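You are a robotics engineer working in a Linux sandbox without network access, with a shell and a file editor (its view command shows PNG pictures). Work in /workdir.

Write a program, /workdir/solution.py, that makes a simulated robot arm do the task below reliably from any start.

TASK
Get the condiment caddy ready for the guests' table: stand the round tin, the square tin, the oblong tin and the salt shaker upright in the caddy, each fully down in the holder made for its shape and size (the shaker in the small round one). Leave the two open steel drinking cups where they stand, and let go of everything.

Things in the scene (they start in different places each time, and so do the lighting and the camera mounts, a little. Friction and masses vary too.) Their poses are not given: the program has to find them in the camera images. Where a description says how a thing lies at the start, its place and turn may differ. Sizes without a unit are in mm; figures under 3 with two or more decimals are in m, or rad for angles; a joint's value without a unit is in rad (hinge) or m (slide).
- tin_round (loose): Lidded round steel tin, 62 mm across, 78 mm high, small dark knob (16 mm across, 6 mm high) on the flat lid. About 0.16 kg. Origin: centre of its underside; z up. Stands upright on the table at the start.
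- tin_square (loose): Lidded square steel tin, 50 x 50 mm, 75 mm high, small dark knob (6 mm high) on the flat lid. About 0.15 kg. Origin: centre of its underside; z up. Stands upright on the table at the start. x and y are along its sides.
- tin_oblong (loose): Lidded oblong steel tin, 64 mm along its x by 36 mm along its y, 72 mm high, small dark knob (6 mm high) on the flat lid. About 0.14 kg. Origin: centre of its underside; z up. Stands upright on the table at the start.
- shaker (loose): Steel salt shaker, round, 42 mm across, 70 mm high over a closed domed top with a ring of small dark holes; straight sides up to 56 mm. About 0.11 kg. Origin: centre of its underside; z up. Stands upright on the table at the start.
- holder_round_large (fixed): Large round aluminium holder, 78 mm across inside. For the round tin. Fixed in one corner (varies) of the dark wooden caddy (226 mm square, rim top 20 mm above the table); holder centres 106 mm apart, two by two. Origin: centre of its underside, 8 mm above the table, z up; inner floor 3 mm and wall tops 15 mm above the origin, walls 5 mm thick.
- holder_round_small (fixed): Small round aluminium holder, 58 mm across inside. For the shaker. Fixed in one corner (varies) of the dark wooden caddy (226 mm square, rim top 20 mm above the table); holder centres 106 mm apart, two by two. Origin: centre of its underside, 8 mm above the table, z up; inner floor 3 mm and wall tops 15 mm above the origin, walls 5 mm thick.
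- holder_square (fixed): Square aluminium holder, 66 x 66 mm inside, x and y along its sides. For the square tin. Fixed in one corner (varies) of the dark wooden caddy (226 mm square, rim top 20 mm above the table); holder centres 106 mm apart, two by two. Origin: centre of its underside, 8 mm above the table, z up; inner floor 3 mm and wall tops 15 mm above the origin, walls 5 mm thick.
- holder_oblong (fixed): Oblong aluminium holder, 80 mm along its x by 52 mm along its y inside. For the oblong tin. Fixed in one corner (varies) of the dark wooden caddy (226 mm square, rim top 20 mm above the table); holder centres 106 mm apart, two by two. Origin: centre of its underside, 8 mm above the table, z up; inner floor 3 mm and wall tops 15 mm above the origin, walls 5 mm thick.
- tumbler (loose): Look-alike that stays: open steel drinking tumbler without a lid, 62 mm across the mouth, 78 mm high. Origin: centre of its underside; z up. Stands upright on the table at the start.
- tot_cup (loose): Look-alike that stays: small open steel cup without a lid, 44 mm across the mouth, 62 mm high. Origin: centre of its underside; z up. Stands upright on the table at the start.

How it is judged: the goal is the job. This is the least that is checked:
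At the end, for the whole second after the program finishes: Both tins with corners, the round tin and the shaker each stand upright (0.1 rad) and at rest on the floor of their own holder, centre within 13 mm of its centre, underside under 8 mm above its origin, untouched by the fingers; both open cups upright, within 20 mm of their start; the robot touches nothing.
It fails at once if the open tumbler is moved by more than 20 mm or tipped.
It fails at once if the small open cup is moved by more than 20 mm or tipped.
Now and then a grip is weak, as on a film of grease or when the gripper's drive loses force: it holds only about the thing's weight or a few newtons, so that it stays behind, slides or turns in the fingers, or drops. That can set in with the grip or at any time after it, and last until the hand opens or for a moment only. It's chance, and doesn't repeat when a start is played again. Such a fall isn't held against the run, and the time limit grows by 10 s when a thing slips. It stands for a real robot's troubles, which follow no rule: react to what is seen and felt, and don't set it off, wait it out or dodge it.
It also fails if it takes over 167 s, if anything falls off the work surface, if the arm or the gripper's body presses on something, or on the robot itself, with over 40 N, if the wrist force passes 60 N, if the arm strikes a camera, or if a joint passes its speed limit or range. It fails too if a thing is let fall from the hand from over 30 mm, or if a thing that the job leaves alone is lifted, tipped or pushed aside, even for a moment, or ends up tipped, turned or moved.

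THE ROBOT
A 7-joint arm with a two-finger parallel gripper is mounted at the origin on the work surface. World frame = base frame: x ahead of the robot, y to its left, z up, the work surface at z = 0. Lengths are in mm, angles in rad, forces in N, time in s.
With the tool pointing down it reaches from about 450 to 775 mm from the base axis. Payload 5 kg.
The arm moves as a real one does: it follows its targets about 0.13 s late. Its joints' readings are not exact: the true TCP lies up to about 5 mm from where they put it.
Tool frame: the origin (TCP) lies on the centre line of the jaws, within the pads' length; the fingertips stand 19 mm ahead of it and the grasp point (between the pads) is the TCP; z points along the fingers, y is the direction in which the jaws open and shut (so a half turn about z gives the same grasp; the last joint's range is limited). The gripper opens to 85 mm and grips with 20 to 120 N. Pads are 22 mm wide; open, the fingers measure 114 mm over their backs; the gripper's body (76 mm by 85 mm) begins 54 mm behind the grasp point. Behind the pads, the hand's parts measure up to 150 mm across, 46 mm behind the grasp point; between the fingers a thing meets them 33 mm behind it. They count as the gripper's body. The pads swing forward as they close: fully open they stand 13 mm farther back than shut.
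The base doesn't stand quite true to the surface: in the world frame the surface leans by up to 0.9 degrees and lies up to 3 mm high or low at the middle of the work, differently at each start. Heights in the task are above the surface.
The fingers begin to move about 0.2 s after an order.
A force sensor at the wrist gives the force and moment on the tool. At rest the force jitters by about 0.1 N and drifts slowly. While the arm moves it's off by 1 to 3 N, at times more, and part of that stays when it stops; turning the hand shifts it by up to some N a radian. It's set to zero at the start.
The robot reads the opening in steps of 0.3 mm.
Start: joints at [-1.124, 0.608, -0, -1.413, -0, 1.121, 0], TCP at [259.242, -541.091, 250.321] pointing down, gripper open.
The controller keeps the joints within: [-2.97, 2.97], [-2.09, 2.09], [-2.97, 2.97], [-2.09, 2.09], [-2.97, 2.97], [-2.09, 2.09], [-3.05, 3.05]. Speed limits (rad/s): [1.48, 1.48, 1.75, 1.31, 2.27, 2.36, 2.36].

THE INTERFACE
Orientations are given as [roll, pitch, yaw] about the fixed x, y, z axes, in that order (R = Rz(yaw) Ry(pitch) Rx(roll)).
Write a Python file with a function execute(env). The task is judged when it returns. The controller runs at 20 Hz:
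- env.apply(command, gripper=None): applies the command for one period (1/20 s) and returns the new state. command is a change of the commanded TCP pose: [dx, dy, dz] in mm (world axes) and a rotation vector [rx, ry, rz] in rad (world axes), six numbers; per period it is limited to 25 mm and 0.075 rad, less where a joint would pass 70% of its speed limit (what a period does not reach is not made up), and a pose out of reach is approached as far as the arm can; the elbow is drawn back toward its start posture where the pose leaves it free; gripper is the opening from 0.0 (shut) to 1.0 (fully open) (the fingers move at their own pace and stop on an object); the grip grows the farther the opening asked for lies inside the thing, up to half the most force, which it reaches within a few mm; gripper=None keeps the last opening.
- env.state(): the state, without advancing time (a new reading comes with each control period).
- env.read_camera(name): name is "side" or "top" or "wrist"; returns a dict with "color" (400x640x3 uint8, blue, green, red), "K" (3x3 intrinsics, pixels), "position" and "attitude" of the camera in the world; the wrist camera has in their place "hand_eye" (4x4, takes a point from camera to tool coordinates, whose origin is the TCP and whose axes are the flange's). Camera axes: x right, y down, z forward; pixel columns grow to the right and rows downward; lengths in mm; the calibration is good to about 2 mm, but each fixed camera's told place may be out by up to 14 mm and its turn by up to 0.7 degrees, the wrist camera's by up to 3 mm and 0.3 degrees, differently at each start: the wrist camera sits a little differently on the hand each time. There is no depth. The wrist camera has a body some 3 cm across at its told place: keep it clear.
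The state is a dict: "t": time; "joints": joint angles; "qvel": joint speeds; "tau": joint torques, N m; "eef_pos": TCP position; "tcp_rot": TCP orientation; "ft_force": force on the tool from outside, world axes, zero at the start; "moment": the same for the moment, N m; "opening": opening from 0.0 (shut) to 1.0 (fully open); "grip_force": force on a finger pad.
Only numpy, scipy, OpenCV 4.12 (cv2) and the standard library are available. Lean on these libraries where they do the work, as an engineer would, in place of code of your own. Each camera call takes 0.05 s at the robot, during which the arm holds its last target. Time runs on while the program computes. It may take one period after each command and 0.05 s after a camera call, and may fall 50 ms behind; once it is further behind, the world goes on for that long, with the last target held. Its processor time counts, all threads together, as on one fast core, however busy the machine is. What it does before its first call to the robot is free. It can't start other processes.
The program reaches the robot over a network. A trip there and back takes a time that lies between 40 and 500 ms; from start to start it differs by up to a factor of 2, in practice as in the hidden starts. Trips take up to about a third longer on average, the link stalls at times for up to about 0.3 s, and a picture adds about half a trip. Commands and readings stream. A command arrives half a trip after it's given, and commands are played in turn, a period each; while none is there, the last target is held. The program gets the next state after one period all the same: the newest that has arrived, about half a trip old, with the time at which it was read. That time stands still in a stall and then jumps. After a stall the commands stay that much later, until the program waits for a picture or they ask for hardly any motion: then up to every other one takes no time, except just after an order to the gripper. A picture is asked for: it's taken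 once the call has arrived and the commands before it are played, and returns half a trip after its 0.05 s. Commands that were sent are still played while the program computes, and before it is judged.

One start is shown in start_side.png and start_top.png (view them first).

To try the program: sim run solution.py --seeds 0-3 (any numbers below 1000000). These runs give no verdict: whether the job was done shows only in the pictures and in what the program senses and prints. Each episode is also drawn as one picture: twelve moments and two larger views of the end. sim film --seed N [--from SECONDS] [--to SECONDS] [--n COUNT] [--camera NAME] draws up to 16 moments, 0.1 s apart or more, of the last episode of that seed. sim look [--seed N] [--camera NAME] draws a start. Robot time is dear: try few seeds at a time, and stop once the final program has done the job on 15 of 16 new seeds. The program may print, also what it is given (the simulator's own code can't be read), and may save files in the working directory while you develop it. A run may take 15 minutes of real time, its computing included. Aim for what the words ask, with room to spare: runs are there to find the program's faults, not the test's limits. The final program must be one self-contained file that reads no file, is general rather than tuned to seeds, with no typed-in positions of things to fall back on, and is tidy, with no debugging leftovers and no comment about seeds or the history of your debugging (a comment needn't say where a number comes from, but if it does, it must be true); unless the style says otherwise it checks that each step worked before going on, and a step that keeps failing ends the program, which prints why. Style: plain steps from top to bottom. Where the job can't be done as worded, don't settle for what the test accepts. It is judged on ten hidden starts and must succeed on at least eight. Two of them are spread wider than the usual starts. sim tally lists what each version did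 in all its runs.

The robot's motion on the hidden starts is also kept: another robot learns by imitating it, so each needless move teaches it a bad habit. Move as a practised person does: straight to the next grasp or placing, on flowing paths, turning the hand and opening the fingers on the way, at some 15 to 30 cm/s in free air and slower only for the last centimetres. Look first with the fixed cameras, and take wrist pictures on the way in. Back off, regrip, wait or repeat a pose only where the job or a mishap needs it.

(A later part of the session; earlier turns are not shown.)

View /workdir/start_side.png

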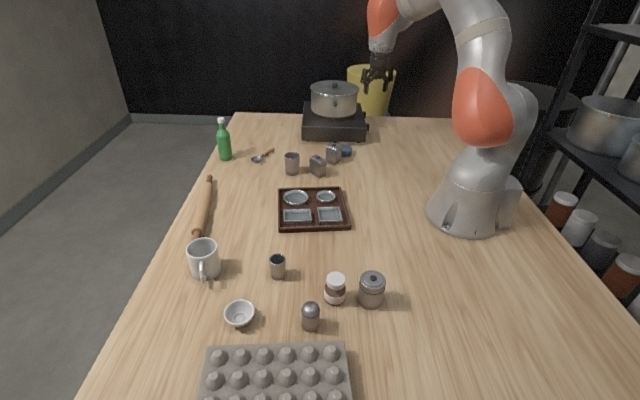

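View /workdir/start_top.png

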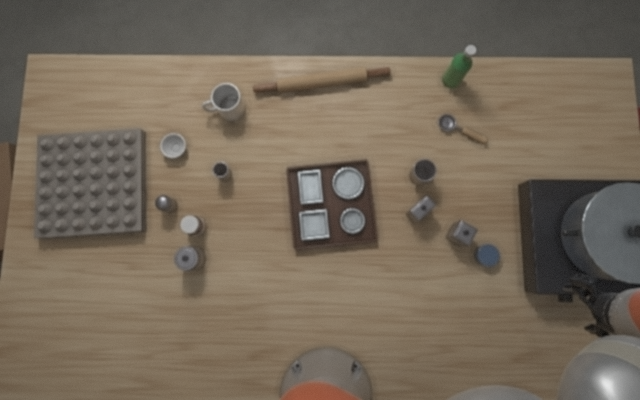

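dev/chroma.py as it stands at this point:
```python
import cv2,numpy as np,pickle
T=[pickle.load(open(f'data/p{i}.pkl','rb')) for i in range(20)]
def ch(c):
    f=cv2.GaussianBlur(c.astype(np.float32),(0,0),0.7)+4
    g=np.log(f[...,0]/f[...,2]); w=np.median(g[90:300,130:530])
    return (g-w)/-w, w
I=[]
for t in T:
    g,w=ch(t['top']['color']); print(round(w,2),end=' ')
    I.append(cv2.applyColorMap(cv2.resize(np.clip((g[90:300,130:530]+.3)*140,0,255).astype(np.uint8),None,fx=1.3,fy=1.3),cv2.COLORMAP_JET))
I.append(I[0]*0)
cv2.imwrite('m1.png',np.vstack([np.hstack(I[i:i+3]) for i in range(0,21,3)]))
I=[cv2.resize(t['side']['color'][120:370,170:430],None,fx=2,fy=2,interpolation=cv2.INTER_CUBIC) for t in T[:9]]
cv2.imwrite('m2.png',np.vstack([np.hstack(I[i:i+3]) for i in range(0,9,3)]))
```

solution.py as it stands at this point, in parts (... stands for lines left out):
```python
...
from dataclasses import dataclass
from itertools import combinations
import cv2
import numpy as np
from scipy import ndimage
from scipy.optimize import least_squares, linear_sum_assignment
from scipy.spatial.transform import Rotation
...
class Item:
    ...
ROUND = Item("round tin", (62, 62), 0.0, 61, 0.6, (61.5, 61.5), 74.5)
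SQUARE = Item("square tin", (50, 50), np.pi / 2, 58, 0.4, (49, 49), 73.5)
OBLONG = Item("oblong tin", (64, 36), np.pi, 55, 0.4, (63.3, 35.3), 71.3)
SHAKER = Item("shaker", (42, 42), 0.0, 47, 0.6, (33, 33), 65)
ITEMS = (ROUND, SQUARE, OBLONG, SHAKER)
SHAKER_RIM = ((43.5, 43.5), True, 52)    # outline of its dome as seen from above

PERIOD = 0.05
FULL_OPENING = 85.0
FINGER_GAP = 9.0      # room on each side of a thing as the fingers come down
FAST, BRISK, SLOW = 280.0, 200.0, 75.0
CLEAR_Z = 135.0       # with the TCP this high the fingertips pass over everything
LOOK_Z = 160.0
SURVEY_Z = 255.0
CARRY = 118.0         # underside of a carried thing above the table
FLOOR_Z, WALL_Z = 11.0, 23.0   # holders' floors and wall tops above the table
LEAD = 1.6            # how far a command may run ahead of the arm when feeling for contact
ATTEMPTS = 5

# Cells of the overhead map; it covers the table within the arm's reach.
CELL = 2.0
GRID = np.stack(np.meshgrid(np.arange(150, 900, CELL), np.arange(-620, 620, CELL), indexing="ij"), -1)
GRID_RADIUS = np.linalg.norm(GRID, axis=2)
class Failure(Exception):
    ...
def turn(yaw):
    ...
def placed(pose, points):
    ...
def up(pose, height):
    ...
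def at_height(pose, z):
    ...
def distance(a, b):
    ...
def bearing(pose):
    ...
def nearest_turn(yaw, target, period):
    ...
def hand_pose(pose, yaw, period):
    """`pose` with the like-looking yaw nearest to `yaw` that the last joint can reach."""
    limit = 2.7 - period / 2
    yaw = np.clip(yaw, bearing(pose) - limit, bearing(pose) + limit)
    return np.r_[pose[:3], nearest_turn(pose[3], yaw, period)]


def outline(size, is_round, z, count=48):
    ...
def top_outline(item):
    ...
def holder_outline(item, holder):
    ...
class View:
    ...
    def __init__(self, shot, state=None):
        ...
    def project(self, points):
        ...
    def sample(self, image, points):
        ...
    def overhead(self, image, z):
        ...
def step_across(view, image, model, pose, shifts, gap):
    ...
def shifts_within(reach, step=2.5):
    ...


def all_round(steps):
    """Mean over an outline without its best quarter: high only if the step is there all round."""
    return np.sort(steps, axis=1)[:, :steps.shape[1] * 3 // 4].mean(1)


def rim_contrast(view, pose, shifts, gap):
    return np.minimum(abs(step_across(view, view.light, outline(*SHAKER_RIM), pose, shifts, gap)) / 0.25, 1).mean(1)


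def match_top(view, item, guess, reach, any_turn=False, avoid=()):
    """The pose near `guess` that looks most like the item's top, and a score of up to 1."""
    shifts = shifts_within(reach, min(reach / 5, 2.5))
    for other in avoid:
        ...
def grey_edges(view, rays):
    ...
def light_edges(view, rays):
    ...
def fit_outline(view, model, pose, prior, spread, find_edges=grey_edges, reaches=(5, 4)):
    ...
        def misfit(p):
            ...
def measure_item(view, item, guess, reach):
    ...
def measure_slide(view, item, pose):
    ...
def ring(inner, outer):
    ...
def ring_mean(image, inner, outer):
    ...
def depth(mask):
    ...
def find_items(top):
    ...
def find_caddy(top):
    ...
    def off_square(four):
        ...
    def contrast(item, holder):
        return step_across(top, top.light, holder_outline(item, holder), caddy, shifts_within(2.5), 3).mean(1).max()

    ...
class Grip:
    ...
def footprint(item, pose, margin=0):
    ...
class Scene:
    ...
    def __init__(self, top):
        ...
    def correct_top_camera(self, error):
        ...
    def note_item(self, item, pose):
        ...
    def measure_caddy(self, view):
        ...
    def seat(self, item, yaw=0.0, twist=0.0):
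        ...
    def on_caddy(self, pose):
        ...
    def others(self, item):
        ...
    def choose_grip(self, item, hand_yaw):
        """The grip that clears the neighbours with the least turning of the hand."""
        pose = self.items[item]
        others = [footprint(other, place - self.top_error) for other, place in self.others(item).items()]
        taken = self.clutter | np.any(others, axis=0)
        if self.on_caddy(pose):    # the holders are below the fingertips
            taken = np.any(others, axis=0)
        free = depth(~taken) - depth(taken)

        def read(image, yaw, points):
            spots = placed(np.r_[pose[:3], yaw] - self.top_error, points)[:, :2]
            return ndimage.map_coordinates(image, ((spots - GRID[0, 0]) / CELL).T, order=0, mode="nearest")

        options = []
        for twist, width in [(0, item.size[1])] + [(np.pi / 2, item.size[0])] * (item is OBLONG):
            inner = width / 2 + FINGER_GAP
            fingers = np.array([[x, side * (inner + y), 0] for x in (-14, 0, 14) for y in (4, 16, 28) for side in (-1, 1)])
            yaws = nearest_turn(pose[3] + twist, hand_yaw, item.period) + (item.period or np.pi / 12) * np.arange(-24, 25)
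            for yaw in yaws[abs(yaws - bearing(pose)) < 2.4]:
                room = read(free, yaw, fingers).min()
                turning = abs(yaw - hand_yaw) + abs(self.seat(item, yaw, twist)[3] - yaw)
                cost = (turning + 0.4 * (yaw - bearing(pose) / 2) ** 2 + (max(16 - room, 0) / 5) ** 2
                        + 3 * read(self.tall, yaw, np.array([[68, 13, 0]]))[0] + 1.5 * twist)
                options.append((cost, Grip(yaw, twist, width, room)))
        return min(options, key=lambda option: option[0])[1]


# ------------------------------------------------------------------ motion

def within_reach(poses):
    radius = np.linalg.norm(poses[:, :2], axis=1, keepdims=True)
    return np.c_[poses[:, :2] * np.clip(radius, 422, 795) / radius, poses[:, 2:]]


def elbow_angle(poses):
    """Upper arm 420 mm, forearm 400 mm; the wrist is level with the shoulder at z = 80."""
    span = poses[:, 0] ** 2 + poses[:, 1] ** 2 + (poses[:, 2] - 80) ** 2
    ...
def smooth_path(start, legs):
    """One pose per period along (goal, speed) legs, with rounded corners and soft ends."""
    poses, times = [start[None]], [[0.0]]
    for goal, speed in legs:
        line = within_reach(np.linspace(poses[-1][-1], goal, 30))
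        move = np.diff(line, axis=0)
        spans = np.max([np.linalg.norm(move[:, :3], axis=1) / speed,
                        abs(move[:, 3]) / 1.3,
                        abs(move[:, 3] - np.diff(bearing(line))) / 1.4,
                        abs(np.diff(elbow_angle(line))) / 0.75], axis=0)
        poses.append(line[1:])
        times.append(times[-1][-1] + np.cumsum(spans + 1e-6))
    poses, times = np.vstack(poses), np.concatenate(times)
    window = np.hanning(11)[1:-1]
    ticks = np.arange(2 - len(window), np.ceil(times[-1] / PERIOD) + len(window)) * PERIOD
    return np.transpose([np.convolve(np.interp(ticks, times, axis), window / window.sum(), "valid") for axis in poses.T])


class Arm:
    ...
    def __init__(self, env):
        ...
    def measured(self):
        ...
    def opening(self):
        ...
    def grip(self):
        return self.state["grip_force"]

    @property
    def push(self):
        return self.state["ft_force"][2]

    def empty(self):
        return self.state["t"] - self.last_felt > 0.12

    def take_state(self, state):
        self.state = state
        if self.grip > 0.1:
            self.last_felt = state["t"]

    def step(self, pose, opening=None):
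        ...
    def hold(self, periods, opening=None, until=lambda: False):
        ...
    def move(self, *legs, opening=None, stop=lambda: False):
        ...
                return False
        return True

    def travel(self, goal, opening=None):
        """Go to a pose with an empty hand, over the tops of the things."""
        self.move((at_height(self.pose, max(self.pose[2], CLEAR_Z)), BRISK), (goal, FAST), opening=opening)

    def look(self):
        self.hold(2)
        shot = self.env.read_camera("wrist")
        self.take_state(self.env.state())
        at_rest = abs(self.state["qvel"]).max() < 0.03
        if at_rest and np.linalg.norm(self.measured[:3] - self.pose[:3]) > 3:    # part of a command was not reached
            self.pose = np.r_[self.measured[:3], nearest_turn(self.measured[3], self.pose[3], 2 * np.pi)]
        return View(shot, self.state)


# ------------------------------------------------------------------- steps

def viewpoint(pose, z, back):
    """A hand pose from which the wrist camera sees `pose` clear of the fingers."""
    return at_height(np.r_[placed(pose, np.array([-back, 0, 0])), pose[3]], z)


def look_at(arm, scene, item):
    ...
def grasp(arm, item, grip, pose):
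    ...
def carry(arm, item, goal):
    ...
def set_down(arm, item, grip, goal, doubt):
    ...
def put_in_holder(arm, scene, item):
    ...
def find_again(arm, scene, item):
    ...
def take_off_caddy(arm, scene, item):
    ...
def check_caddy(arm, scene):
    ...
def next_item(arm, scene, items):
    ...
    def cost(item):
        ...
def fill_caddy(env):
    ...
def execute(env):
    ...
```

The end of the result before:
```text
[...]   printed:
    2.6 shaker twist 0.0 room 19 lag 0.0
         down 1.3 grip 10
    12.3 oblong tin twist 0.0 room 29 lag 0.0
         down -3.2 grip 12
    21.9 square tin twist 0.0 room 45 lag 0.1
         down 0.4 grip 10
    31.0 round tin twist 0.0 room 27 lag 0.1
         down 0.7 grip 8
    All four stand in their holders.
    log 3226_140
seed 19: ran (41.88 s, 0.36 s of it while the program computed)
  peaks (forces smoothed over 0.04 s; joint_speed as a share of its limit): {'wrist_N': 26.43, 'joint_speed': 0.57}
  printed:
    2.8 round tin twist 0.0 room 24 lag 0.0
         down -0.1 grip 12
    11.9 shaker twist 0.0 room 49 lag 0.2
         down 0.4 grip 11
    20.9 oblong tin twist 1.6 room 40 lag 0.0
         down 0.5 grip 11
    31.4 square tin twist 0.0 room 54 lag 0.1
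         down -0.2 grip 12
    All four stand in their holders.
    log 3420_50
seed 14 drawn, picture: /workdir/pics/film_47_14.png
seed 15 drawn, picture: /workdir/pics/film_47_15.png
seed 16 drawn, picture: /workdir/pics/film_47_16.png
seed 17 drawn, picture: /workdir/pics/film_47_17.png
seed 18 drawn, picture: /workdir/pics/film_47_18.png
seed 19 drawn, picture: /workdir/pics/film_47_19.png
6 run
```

```bash
cd /workdir; cat > dev/t12.py <<'E'
import sys,pickle,glob,time; sys.path.insert(0,'.')
from solution import *
import solution as S
np.set_printoptions(precision=2,suppress=True,linewidth=200)
R=[];Q=[]
for f in glob.glob('data/r_*'):
    L=pickle.load(open(f,'rb')); P=np.array([s['eef_pos'] for c,g,s in L['log']]); r=np.hypot(P[:,0],P[:,1]); R.append((r[P[:,2]<90].min(),r[P[:,2]<90].max())); Q.append(abs(np.array([s['joints'] for c,g,s in L['log']])).max(0))
print(np.sort(np.array(R),axis=0).T.round(),np.max(Q,0))
def rim(v,p):
    sh=shifts_within(8,1.0); st=p+np.r_[sh[rim_contrast(v,p,sh,1).argmax()],0]
    return rim_contrast(v,p,sh,1).max(),fit_outline(v,outline(*SHAKER_RIM),st,p,np.array([30,30,8,.001]),light_edges,(2.5,2))[1]
for t in '3591_20 3363_202 3231_37 3223_84 3440_78 3226_140 3420_50 3102_45'.split():
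    L=pickle.load(open(f'data/r_{t}.pkl','rb')); sc=Scene(View(L['pics'][0][1])); W=[p for p in L['pics'] if p[0]=='wrist']; o=[]
    for w in W:
        if w[2]['grip_force']>1: sc.measure_caddy(View(w[1],w[2]))
    for w in (W[7:] if t in('3591_20','3102_45') else W[-1:]):
        v=View(w[1],w[2]); p,s=match_top(v,SHAKER,sc.seat(SHAKER),25); o.append(np.r_[s,rim(v,p)])
    print(t,*o)
L=pickle.load(open('data/r_3420_50.pkl','rb')); S_=[s for c,g,s in L['log']]; t=np.array([s['t'] for s in S_]); P=np.array([s['eef_pos'] for s in S_]); k=np.r_[True,np.diff(t)>0.02]; t,P=t[k],P[k]; Y=np.array([s['tcp_rot'][2] for s in S_])[k]
v=np.linalg.norm(np.diff(P,axis=0),axis=1)/np.diff(t); im=np.full((500,1700,3),255,np.uint8)
for y in (100,200,300): cv2.line(im,(0,480-y),(1700,480-y),(200,200,200))
for x,y,c in ((t[1:],v,(0,0,255)),(t,P[:,2],(255,0,0)),(t,Y*50+380,(0,150,0))): cv2.polylines(im,[np.c_[x*40,480-y].astype(np.int32)],False,c)
cv2.imwrite('m5.png',im)
E
python3 dev/t12.py
```

View /workdir/m5.png

View /workdir/pics/film_47_15.png

```text
[[429. 432. 434. 451. 451. 460. 478. 478. 479. 480. 481. 482. 490. 492. 494. 511. 537. 538. 540.]
 [610. 639. 653. 660. 663. 666. 674. 680. 689. 690. 691. 693. 695. 701. 707. 709. 713. 720. 729.]] [1.12 1.11 0.41 2.04 0.33 1.3  2.98]
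3591_20 [0.55 0.59 0.79] [0.53 0.56 0.56] [0.42 0.47 0.67] [0.53 0.57 0.54] [0.44 0.66 0.79] [0.54 0.57 0.48] [0.42 0.57 0.6 ] [0.54 0.54 0.48]
3363_202 [0.45 0.69 0.81]
3231_37 [0.55 0.75 0.92]
3223_84 [0.61 0.73 0.94]
3440_78 [0.58 0.67 0.92]
3226_140 [0.49 0.58 0.6 ]
3420_50 [0.59 0.89 0.96]
3102_45 [0.66 0.81 0.92] [0.58 0.81 0.69] [0.53 0.68 0.71] [0.73 0.79 0.67] [0.68 0.83 0.88] [0.53 0.78 0.62] [0.56 0.65 0.69] [0.57 0.78 0.77]
```

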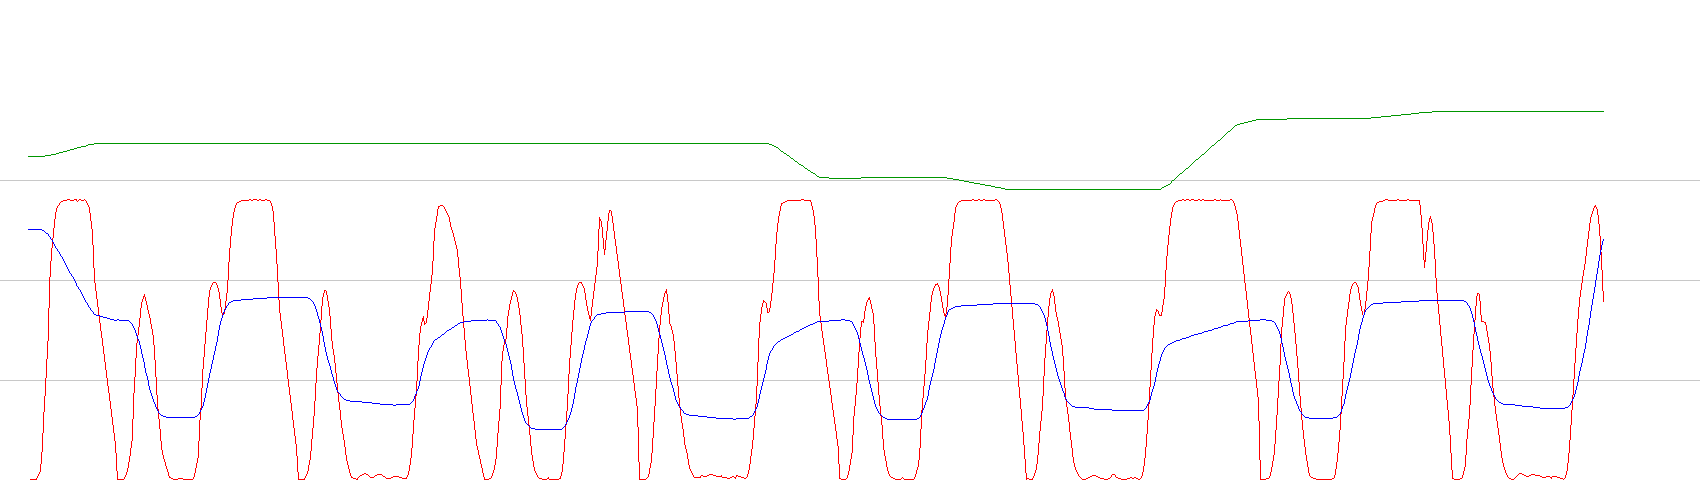

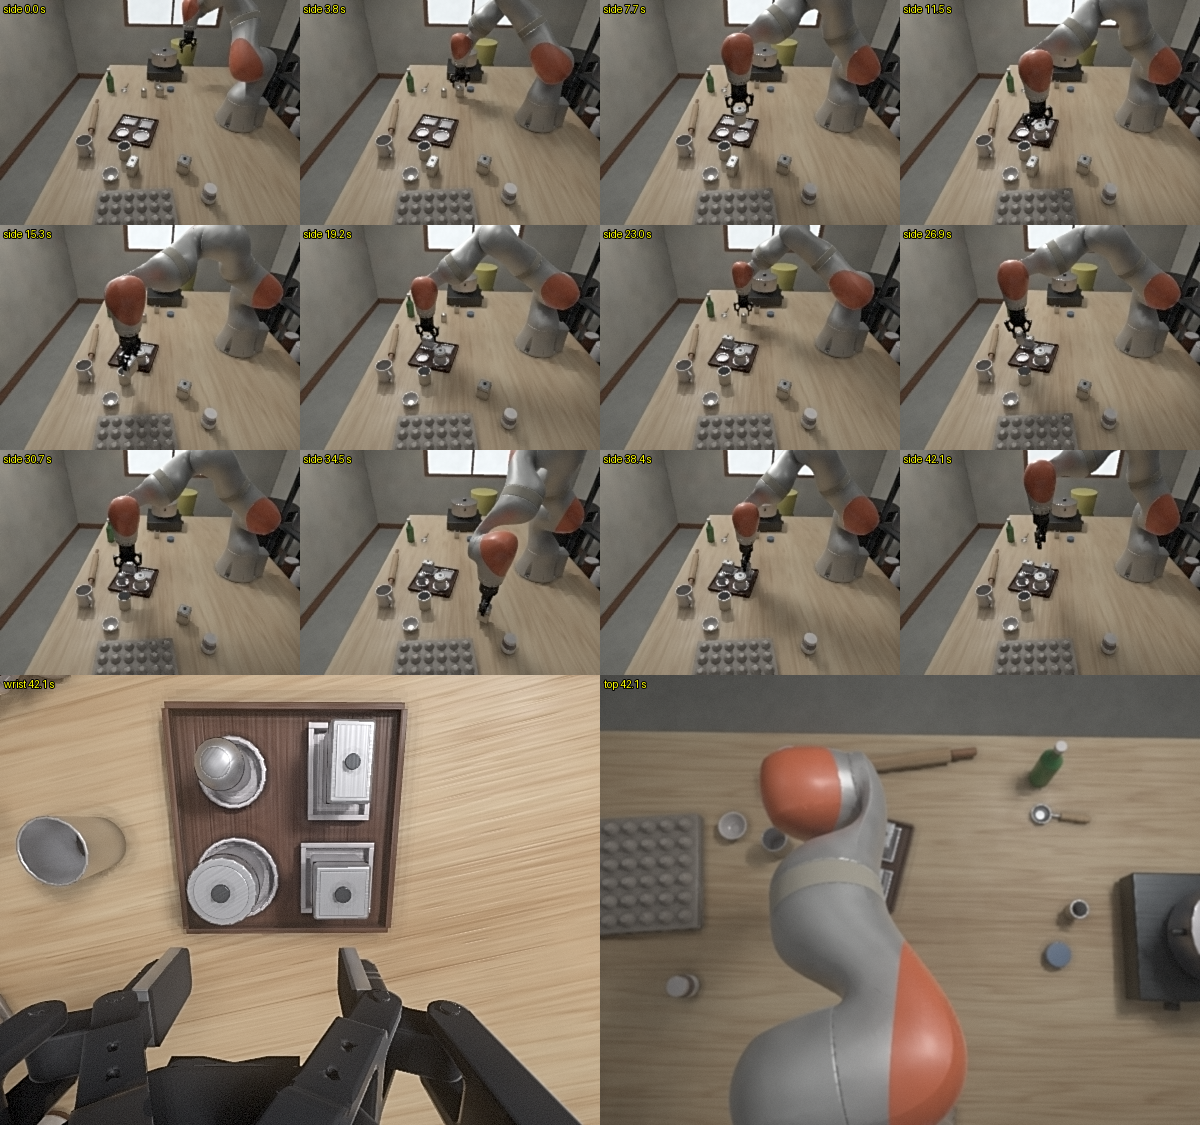

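```bash
cd /workdir; python3 -c "
import pickle,glob,numpy as np
E=[]
for f in glob.glob('data/r_*'):
  L=pickle.load(open(f,'rb')); S=[s for c,g,s in L['log']]; q=np.array([s['joints'] for s in S]); i=abs(q[:,6]).argmax(); s=S[i]
  if abs(q[i,6])>2: print(f,q[i].round(2),round(s['tcp_rot'][2]-np.arctan2(s['eef_pos'][1],s['eef_pos'][0]),2))
  for n,c,st,k in L['pics']:
    if st['grip_force']>1:
      seg=[]
      for s in S[k:k+45]:
        if s['eef_pos'][2]<st['eef_pos'][2]-101: break
        if s['eef_pos'][2]<st['eef_pos'][2]-50: seg.append(s['ft_force'][2]-st['ft_force'][2])
      if seg: E.append(max(seg))
print(np.sort(E)[-14:].round(1))"; sed -n '/^def grasp/,$p' solution.py
```

```text
data/r_3363_202.pkl [ 0.51  0.5  -0.06 -2.02  0.05  0.63  2.04] -2.08
data/r_3251_105.pkl [ 0.28  0.68 -0.22 -1.52  0.17  0.95  2.92] -3.04
data/r_2969_183.pkl [ 0.07  0.89  0.   -1.35 -0.    0.9   2.04] -2.04
data/r_3420_50.pkl [ 0.59  0.84 -0.1  -1.26  0.09  1.05  2.05] -2.1
data/r_3257_102.pkl [ 0.04  0.49 -0.3  -1.87  0.2   0.81  2.98] 3.14
[ 2.5  4.8  8.  12.1 14.2 16.1 18.  18.5 18.8 20.  21.3 23.9 27.4 30.1]
def grasp(arm, item, grip, pose):
    """Come down on the item and close lightly. If the grip is wrong, open again and return False."""
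    hand = pose + [0, 0, item.grip_z, grip.twist]
    arm.move((up(hand, 55), BRISK), (up(hand, 12), BRISK), (hand, SLOW))
    for squeeze in (item.squeeze, 2 * item.squeeze):
        if arm.hold(22, grip.width - squeeze, until=lambda: arm.grip > 3.5 and abs(arm.opening - grip.width) < 4):
            return True
    print(f"{item.name}: bad grip ({arm.opening:.1f} mm, {arm.grip:.1f} N)")
    arm.hold(6, grip.width + 2 * FINGER_GAP)
    return False


def carry(arm, item, goal):
    """Lift the item and bring it above its goal. False if it left the fingers."""
    above = at_height(goal, item.grip_z + CARRY + 4)
    if arm.move((at_height(arm.pose, above[2] - 4), BRISK), (above, FAST), stop=arm.empty):
        return True
    print(f"{item.name}: slipped out of the fingers")
    return False


def set_down(arm, item, grip, goal, doubt):
    """Lower the item until it touches, and let go. False if that wasn't at the expected height.

    The arm is stiff and its readings come late, so for the last `doubt` mm the
    command stays just ahead of the last height read: that bounds the force.
    """
    hand = up(goal, item.grip_z)
    unloaded = arm.push
    if not arm.empty():
        arm.move((up(hand, doubt + 75), BRISK), (up(hand, doubt + 18), BRISK), (up(hand, doubt), SLOW), stop=arm.empty)
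    while arm.pose[2] > hand[2] - 5 and arm.push - unloaded < 5 and not arm.empty():
        arm.step(at_height(arm.pose, np.clip(arm.measured[2] - LEAD, arm.pose[2] - 0.35, arm.pose[2])))
    early = arm.measured[2] - hand[2]
    arm.step(at_height(arm.pose, min(arm.measured[2], arm.pose[2] + LEAD)), grip.width + 14)
    arm.hold(4)
    if early > doubt + 6:
        print(f"{item.name}: {'slipped out' if arm.empty() else 'stopped'} {early:.0f} mm above its place")
    return early <= doubt + 6


def put_in_holder(arm, scene, item):
    """One try at taking the item to its holder. If it fails, the hand is left near the item."""
    grip, guess, view = look_at(arm, scene, item)
    pose = measure_item(view, item, guess, 40)
    if pose is None:
        print(f"{item.name}: not where it was expected")
        return False
    scene.note_item(item, pose)

    if not (grasp(arm, item, grip, pose) and carry(arm, item, scene.seat(item, arm.pose[3], grip.twist))):
        return False
    view = arm.look()
    if not scene.measure_caddy(view):
        raise Failure("the wrist camera does not show the holders where the top camera put them")
    slide = measure_slide(view, item, arm.measured - [0, 0, item.grip_z, grip.twist])
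    if not set_down(arm, item, grip, scene.seat(item, arm.pose[3], grip.twist), doubt=3 + slide):
        return False
    scene.items[item] = scene.seat(item)
    return True


def find_again(arm, scene, item):
    """Rise and look around the hand for an item that got away."""
    guess = np.r_[arm.measured[:2], scene.caddy[2] + 8, arm.pose[3]]
    arm.travel(viewpoint(guess, SURVEY_Z, 35), item.size[1] + 2 * FINGER_GAP)
    pose, score = match_top(arm.look(), item, guess, 110, any_turn=True, avoid=scene.others(item).values())
    if score < 0.4:
        raise Failure(f"the {item.name} is not standing near ({guess[0]:.0f}, {guess[1]:.0f}); it may have toppled")
    scene.items[item] = at_height(pose, scene.caddy[2])


def take_off_caddy(arm, scene, item):
    """Stand an item that fell on the caddy, where it may be leaning, back where it started."""
    grip, guess, view = look_at(arm, scene, item)
    pose, _ = match_top(view, item, up(guess, (FLOOR_Z + WALL_Z) / 2), 15, any_turn=True)
    pose = np.r_[pose[:2], guess[2] + WALL_Z - 3, nearest_turn(pose[3], guess[3], item.period)]
    scene.items[item] = scene.starts[item]
    there = scene.choose_grip(item, arm.pose[3])
    start = hand_pose(np.r_[scene.starts[item][:3], there.yaw - there.twist + grip.twist], there.yaw, np.pi)
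    return grasp(arm, item, grip, pose) and carry(arm, item, start) and set_down(arm, item, grip, start, doubt=14)


def check_caddy(arm, scene):
    """Withdraw above the caddy and see that each item is in its holder."""
    arm.travel(viewpoint(np.r_[scene.caddy[:3], arm.pose[3]], SURVEY_Z, 45))
    view = arm.look()
    for item in ITEMS:
        pose, score = match_top(view, item, scene.seat(item), 25)
        if score < 0.2 or distance(pose, scene.seat(item)) > 13:
            raise Failure(f"the {item.name} is not seen in its holder at the end")


def next_item(arm, scene, items):
    """The nearest item, though one that is hemmed in waits for its neighbours to go."""
    def cost(item):
        return distance(scene.items[item], arm.pose) + 30 * max(12 - scene.choose_grip(item, arm.pose[3]).room, 0)
    return min(items, key=cost)


def fill_caddy(env):
    arm = Arm(env)
    scene = Scene(View(env.read_camera("top")))
    waiting = list(ITEMS)
    while waiting:
        item = next_item(arm, scene, waiting)
        for attempt in range(ATTEMPTS):
            stayed_behind = attempt == 1 and item in scene.seen and distance(arm.measured, scene.items[item]) < 20
            if attempt > 0 and not stayed_behind:
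                find_again(arm, scene, item)
                if scene.on_caddy(scene.items[item]) and not take_off_caddy(arm, scene, item):
                    continue
            if put_in_holder(arm, scene, item):
                break
        else:
            raise Failure(f"the {item.name} could not be seated in {ATTEMPTS} tries")
        waiting.remove(item)
    check_caddy(arm, scene)


def execute(env):
    try:
        fill_caddy(env)
        print("All four stand in their holders.")
    except Failure as reason:
        print(f"Stopped: {reason}.")
```

```bash
cd /workdir; python3 - <<'E'
s=open('solution.py').read()
s=s.replace("limit = 2.7 - period / 2","limit = 2.6 - period / 2").replace("bearing(pose)) < 2.4]","bearing(pose)) < 2.3]").replace("np.clip(radius, 422, 795)","np.clip(radius, 416, 790)")
s=s.replace("CLEAR_Z = 135.0 ","CLEAR_Z = 140.0 ").replace("doubt=3 + slide","doubt=2.5 + slide")
s=s.replace("    if score < 0.4:\n        raise Failure(f\"the {item.name} is not standing","    if score < (0.42 if item is SHAKER else 0.55):\n        raise Failure(f\"the {item.name} is not standing")
s=s.replace('''    pose = np.r_[pose[:2], guess[2] + WALL_Z - 3, nearest_turn(pose[3], guess[3], item.period)]
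    scene.items[item] = scene.starts[item]
    there = scene.choose_grip(item, arm.pose[3])
    start = hand_pose(np.r_[scene.starts[item][:3], there.yaw - there.twist + grip.twist], there.yaw, np.pi)
''','''    # It may stand on a wall or on a floor: grip it high, and feel for the table over the difference.
    pose = np.r_[pose[:2], guess[2] + WALL_Z - 3, nearest_turn(pose[3], guess[3], item.period)]
    scene.items[item] = scene.starts[item]
    there = scene.choose_grip(item, arm.pose[3])    # a turn that leaves the fingers room at the start
    start = hand_pose(np.r_[scene.starts[item][:3], there.yaw - there.twist + grip.twist], there.yaw, np.pi)
''')
s=s.replace('''        taken = self.clutter | np.any(others, axis=0)
        if self.on_caddy(pose):    # the holders are below the fingertips
            taken = np.any(others, axis=0)
''','''        taken = np.any(others, axis=0)
        if not self.on_caddy(pose):    # there, the holders are below the fingertips
            taken |= self.clutter
''')
s=s.replace('''        options = []
        for twist, width in [(0, item.size[1])] + [(np.pi / 2, item.size[0])] * (item is OBLONG):
''','''        ways = {0.0: item.size[1], np.pi / 2: item.size[0]} if item is OBLONG else {0.0: item.size[1]}
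        camera = np.array([[68, 13, 0]])
        options = []
        for twist, width in ways.items():
''').replace("read(self.tall, yaw, np.array([[68, 13, 0]]))[0]","read(self.tall, yaw, camera)[0]")
s=s.replace('''LOOK_Z = 160.0
SURVEY_Z = 255.0
''','''LOOK_Z = 160.0        # TCP height for a close look at one thing
SURVEY_Z = 255.0      # TCP height for a wide look
''').replace("FAST, BRISK, SLOW = 280.0, 200.0, 75.0","FAST, BRISK, SLOW = 280.0, 200.0, 75.0    # mm/s")
s=s.replace('''def rim_contrast(view, pose, shifts, gap):
''','''def rim_contrast(view, pose, shifts, gap):
    """For each shift of the pose: how sharply the shaker's rim shows, from 0 to 1."""
''').replace('''    def empty(self):
''','''    def empty(self):
        """Have the pads felt nothing for a few readings?"""
''').replace('''def within_reach(poses):
''','''def within_reach(poses):
    """Bend a path into the ring that the arm reaches with the hand pointing down."""
''').replace('''        spans = np.max([np''','''        # Each piece takes as long as its slowest part: TCP, turn of the hand, last joint, elbow.
        spans = np.max([np''').replace('''def look(self):
''','''def look(self):
        """Let the arm catch up, then take a wrist picture."""
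''').replace("# ------------------------------------------------------------------- steps","# ------------------------------------------------------------------- steps")
open('solution.py','w').write(s)
E
python3 -m pyflakes solution.py 2>/dev/null; python3 dev/t2.py | tail -4; python3 -c "
import pickle,glob,numpy as np
E=[]
for f in glob.glob('data/r_*'):
  L=pickle.load(open(f,'rb')); S=[s for c,g,s in L['log']]
  for n,c,st,k in L['pics']:
    if st['grip_force']>1:
      seg=[]
      for s in S[k:k+45]:
        if s['eef_pos'][2]<st['eef_pos'][2]-85: break
        if s['eef_pos'][2]<st['eef_pos'][2]-50: seg.append(s['ft_force'][2]-st['ft_force'][2])
      if seg: E.append(max(seg))
print(np.sort(E)[-6:].round(1))"; sim run solution.py --seeds 1000-1007
```

```text
holder score,margin | tin score,margin | shaker score,margin | room,time,rmin,rmax
[  0.3    0.06   0.63   0.11   0.68   0.13   2.     0.32 398.65 596.1 ]
[  0.48   0.43   0.83   0.36   0.95   0.41  19.58   0.37 502.75 680.52]
[  0.65   0.56   0.9    0.55   1.2    0.64  59.92   0.41 654.97 748.55]
[1.2 1.3 1.3 1.5 1.9 2.5]
seed 1000: ran (44.22 s, 0.32 s of it while the program computed)
  peaks (forces smoothed over 0.04 s; joint_speed as a share of its limit): {'wrist_N': 33.32, 'joint_speed': 0.48}
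  printed:
    All four stand in their holders.
seed 1001: ran (42.63 s, 0.34 s of it while the program computed)
  peaks (forces smoothed over 0.04 s; joint_speed as a share of its limit): {'wrist_N': 32.63, 'joint_speed': 0.57}
  printed:
    All four stand in their holders.
seed 1002: ran (37.59 s, 0.3 s of it while the program computed)
  peaks (forces smoothed over 0.04 s; joint_speed as a share of its limit): {'wrist_N': 20.6, 'joint_speed': 0.54}
  printed:
    All four stand in their holders.
seed 1003: ran (39.87 s, 0.36 s of it while the program computed)
  peaks (forces smoothed over 0.04 s; joint_speed as a share of its limit): {'wrist_N': 26.18, 'joint_speed': 0.57}
  printed:
    All four stand in their holders.
seed 1004: ran (44.1 s, 0.29 s of it while the program computed)
  peaks (forces smoothed over 0.04 s; joint_speed as a share of its limit): {'wrist_N': 19.55, 'joint_speed': 0.48}
  printed:
    All four stand in their holders.
seed 1005: ran (41.51 s, 0.32 s of it while the program computed)
  peaks (forces smoothed over 0.04 s; joint_speed as a share of its limit): {'wrist_N': 29.73, 'joint_speed': 0.54}
  printed:
    All four stand in their holders.
seed 1006: ran (44.9 s, 0.32 s of it while the program computed)
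  peaks (forces smoothed over 0.04 s; joint_speed as a share of its limit): {'wrist_N': 29.59, 'joint_speed': 0.56}
  printed:
    All four stand in their holders.
seed 1007: ran (43.25 s, 0.32 s of it while the program computed)
  peaks (forces smoothed over 0.04 s; joint_speed as a share of its limit): {'wrist_N': 22.55, 'joint_speed': 0.55}
  printed:
    All four stand in their holders.
seed 1000 drawn, picture: /workdir/pics/film_55_1000.png
seed 1001 drawn, picture: /workdir/pics/film_55_1001.png
seed 1002 drawn, picture: /workdir/pics/film_55_1002.png
seed 1003 drawn, picture: /workdir/pics/film_55_1003.png
seed 1004 drawn, picture: /workdir/pics/film_55_1004.png
seed 1005 drawn, picture: /workdir/pics/film_55_1005.png
seed 1006 drawn, picture: /workdir/pics/film_55_1006.png
seed 1007 drawn, picture: /workdir/pics/film_55_1007.png
8 run
```

```bash
cd /workdir; cat > dev/t13.py <<'E'
import sys,pickle,glob,time; sys.path.insert(0,'.')
import solution as S, numpy as np, cv2
np.set_printoptions(precision=2,suppress=True,linewidth=200)
K=pickle.load(open(f'data/p0.pkl','rb'))['top']['K']
lsa=S.linear_sum_assignment; M=[]
def spy(c):
    r=lsa(c); best=c[r].sum(); m=[]
    for i,j in zip(*r):
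        d=c.copy(); d[i,j]=9; m.append(d[lsa(d)].sum()-best)
    M.append((min(m),-c)); return r
S.linear_sum_assignment=spy; T=[]
for f in sorted(glob.glob('looks/*')):
    sh=dict(color=cv2.imread(f),K=K,position=np.array([333,0,1186.]),attitude=np.array([-2.988,0,-1.568])); v=S.View(sh); c,h=S.find_caddy(v)
    im=cv2.resize(sh['color'],None,fx=3,fy=3,interpolation=cv2.INTER_CUBIC)
    for it,col in zip(S.ITEMS,[(0,0,255),(0,255,0),(255,0,0),(0,255,255)]):
        for u in v.project(S.placed(c,S.holder_outline(it,h[it])[0]))*3+1: cv2.circle(im,tuple(u.astype(int)),1,col,-1)
    T.append((M[-1][0],f,M[-1][1],cv2.getRectSubPix(im,(340,340),tuple(v.project(c[:3])*3))))
T.sort(key=lambda t:t[0])
for t in T[:3]: print(t[:2],t[2],sep='\n')
print([round(t[0],2) for t in T[:10]])
cv2.imwrite('m5.png',np.vstack([np.hstack([t[3] for t in T[i:i+5]]) for i in (0,5)]))
E
python3 dev/t13.py
```

View /workdir/m5.png

```text
(np.float32(0.05964613), 'looks/238.png')
[[0.14 0.51 0.19 0.45]
 [0.25 0.48 0.33 0.18]
 [0.13 0.42 0.41 0.45]
 [0.46 0.07 0.24 0.12]]
(np.float32(0.14739776), 'looks/239.png')
[[ 0.06  0.38  0.45  0.23]
 [ 0.22  0.43  0.17  0.33]
 [ 0.14  0.28  0.46  0.45]
 [ 0.46 -0.01  0.14  0.25]]
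(np.float32(0.21776879), 'looks/142.png')
[[0.08 0.4  0.33 0.12]
 [0.19 0.19 0.34 0.18]
 [0.11 0.35 0.25 0.34]
 [0.41 0.1  0.04 0.2 ]]
[np.float32(0.06), np.float32(0.15), np.float32(0.22), np.float32(0.22), np.float32(0.23), np.float32(0.23), np.float32(0.24), np.float32(0.25), np.float32(0.25), np.float32(0.25)]
```

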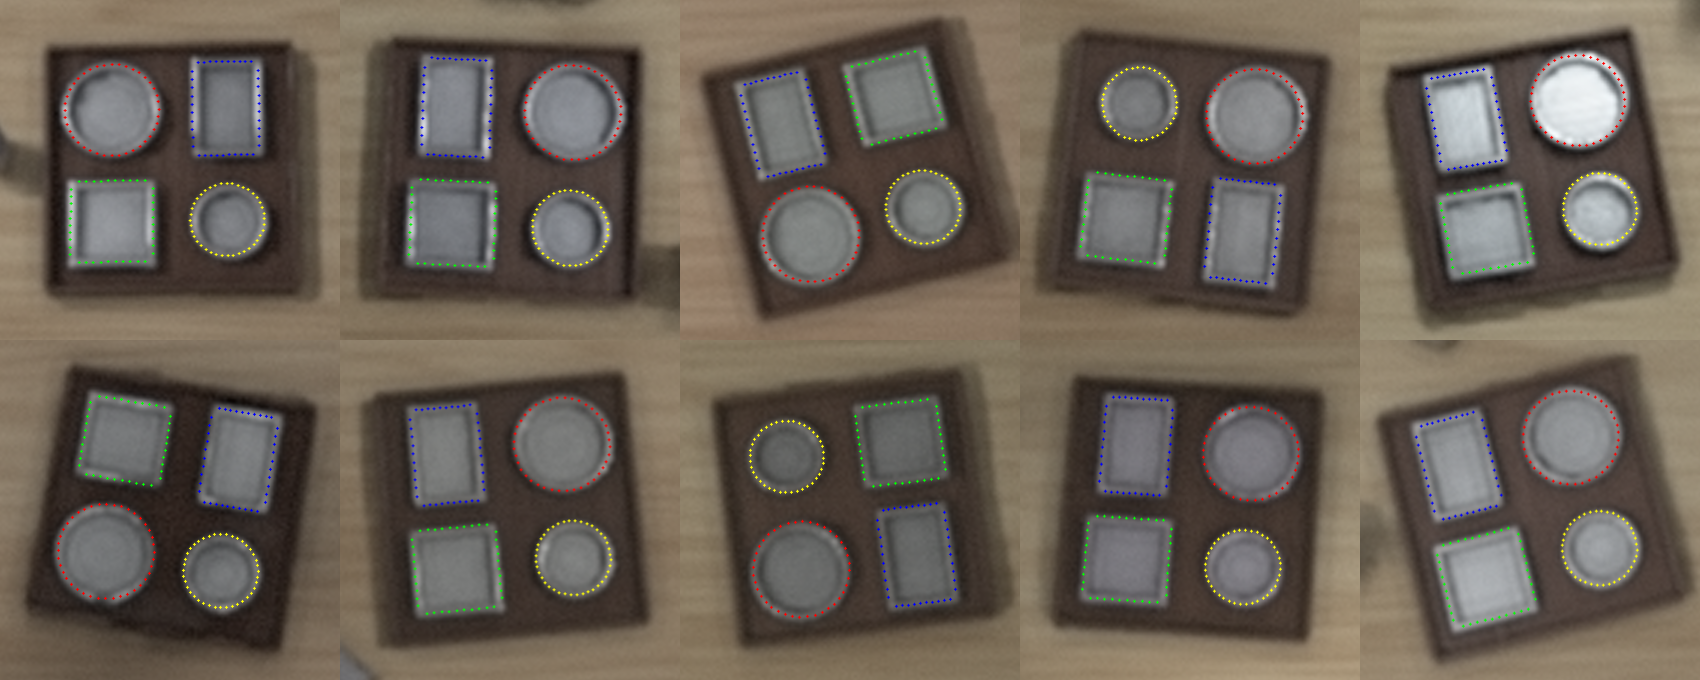

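```bash
cd /workdir; cp solution.py dev/v3.py; python3 - <<'E'
s=open('solution.py').read()
s=s.replace('''        return step_across(top, top.light, holder_outline(item, holder), caddy, shifts_within(2.5), 3).mean(1).max()
''','''        points, normals = holder_outline(item, holder)
        blurred = (points + 2 * normals, normals)    # bright things look a little larger
        return all_round(step_across(top, top.light, blurred, caddy, shifts_within(2.5), 3)).max()
''')
open('solution.py','w').write(s)
E
python3 dev/t13.py; python3 -c "
import sys,glob,pickle,cv2,numpy as np; sys.path.insert(0,'dev'); import solution as S, v3
K=pickle.load(open(f'data/p0.pkl','rb'))['top']['K']; n=0
for sh in [dict(color=cv2.imread(f),K=K,position=np.array([333,0,1186.]),attitude=np.array([-2.988,0,-1.568])) for f in glob.glob('looks/*')]+[pickle.load(open(f'data/p{i}.pkl','rb'))['top'] for i in range(20)]:
  a=S.find_caddy(S.View(sh))[1]; b=v3.find_caddy(v3.View(sh))[1]; n+=np.allclose(list(a.values()),list(b.values())); assert a[S.OBLONG][3]==0
print('agree',n)"
```

```text
(np.float32(0.45545435), 'looks/183.png')
[[-0.04  0.07  0.36  0.13]
 [-0.01  0.07  0.17  0.39]
 [ 0.03  0.4   0.11  0.05]
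 [ 0.35  0.1   0.02  0.05]]
(np.float32(0.47875893), 'looks/235.png')
[[ 0.13 -0.04  0.33  0.1 ]
 [ 0.44  0.01  0.16  0.09]
 [ 0.03  0.03  0.08  0.44]
 [ 0.    0.34  0.07  0.12]]
(np.float32(0.48937178), 'looks/197.png')
[[ 0.36  0.04  0.15 -0.04]
 [ 0.14 -0.    0.41  0.01]
 [ 0.1   0.39  0.04  0.01]
 [-0.    0.13  0.04  0.34]]
[np.float32(0.46), np.float32(0.48), np.float32(0.49), np.float32(0.5), np.float32(0.5), np.float32(0.51), np.float32(0.51), np.float32(0.52), np.float32(0.52), np.float32(0.52)]
agree 155
```

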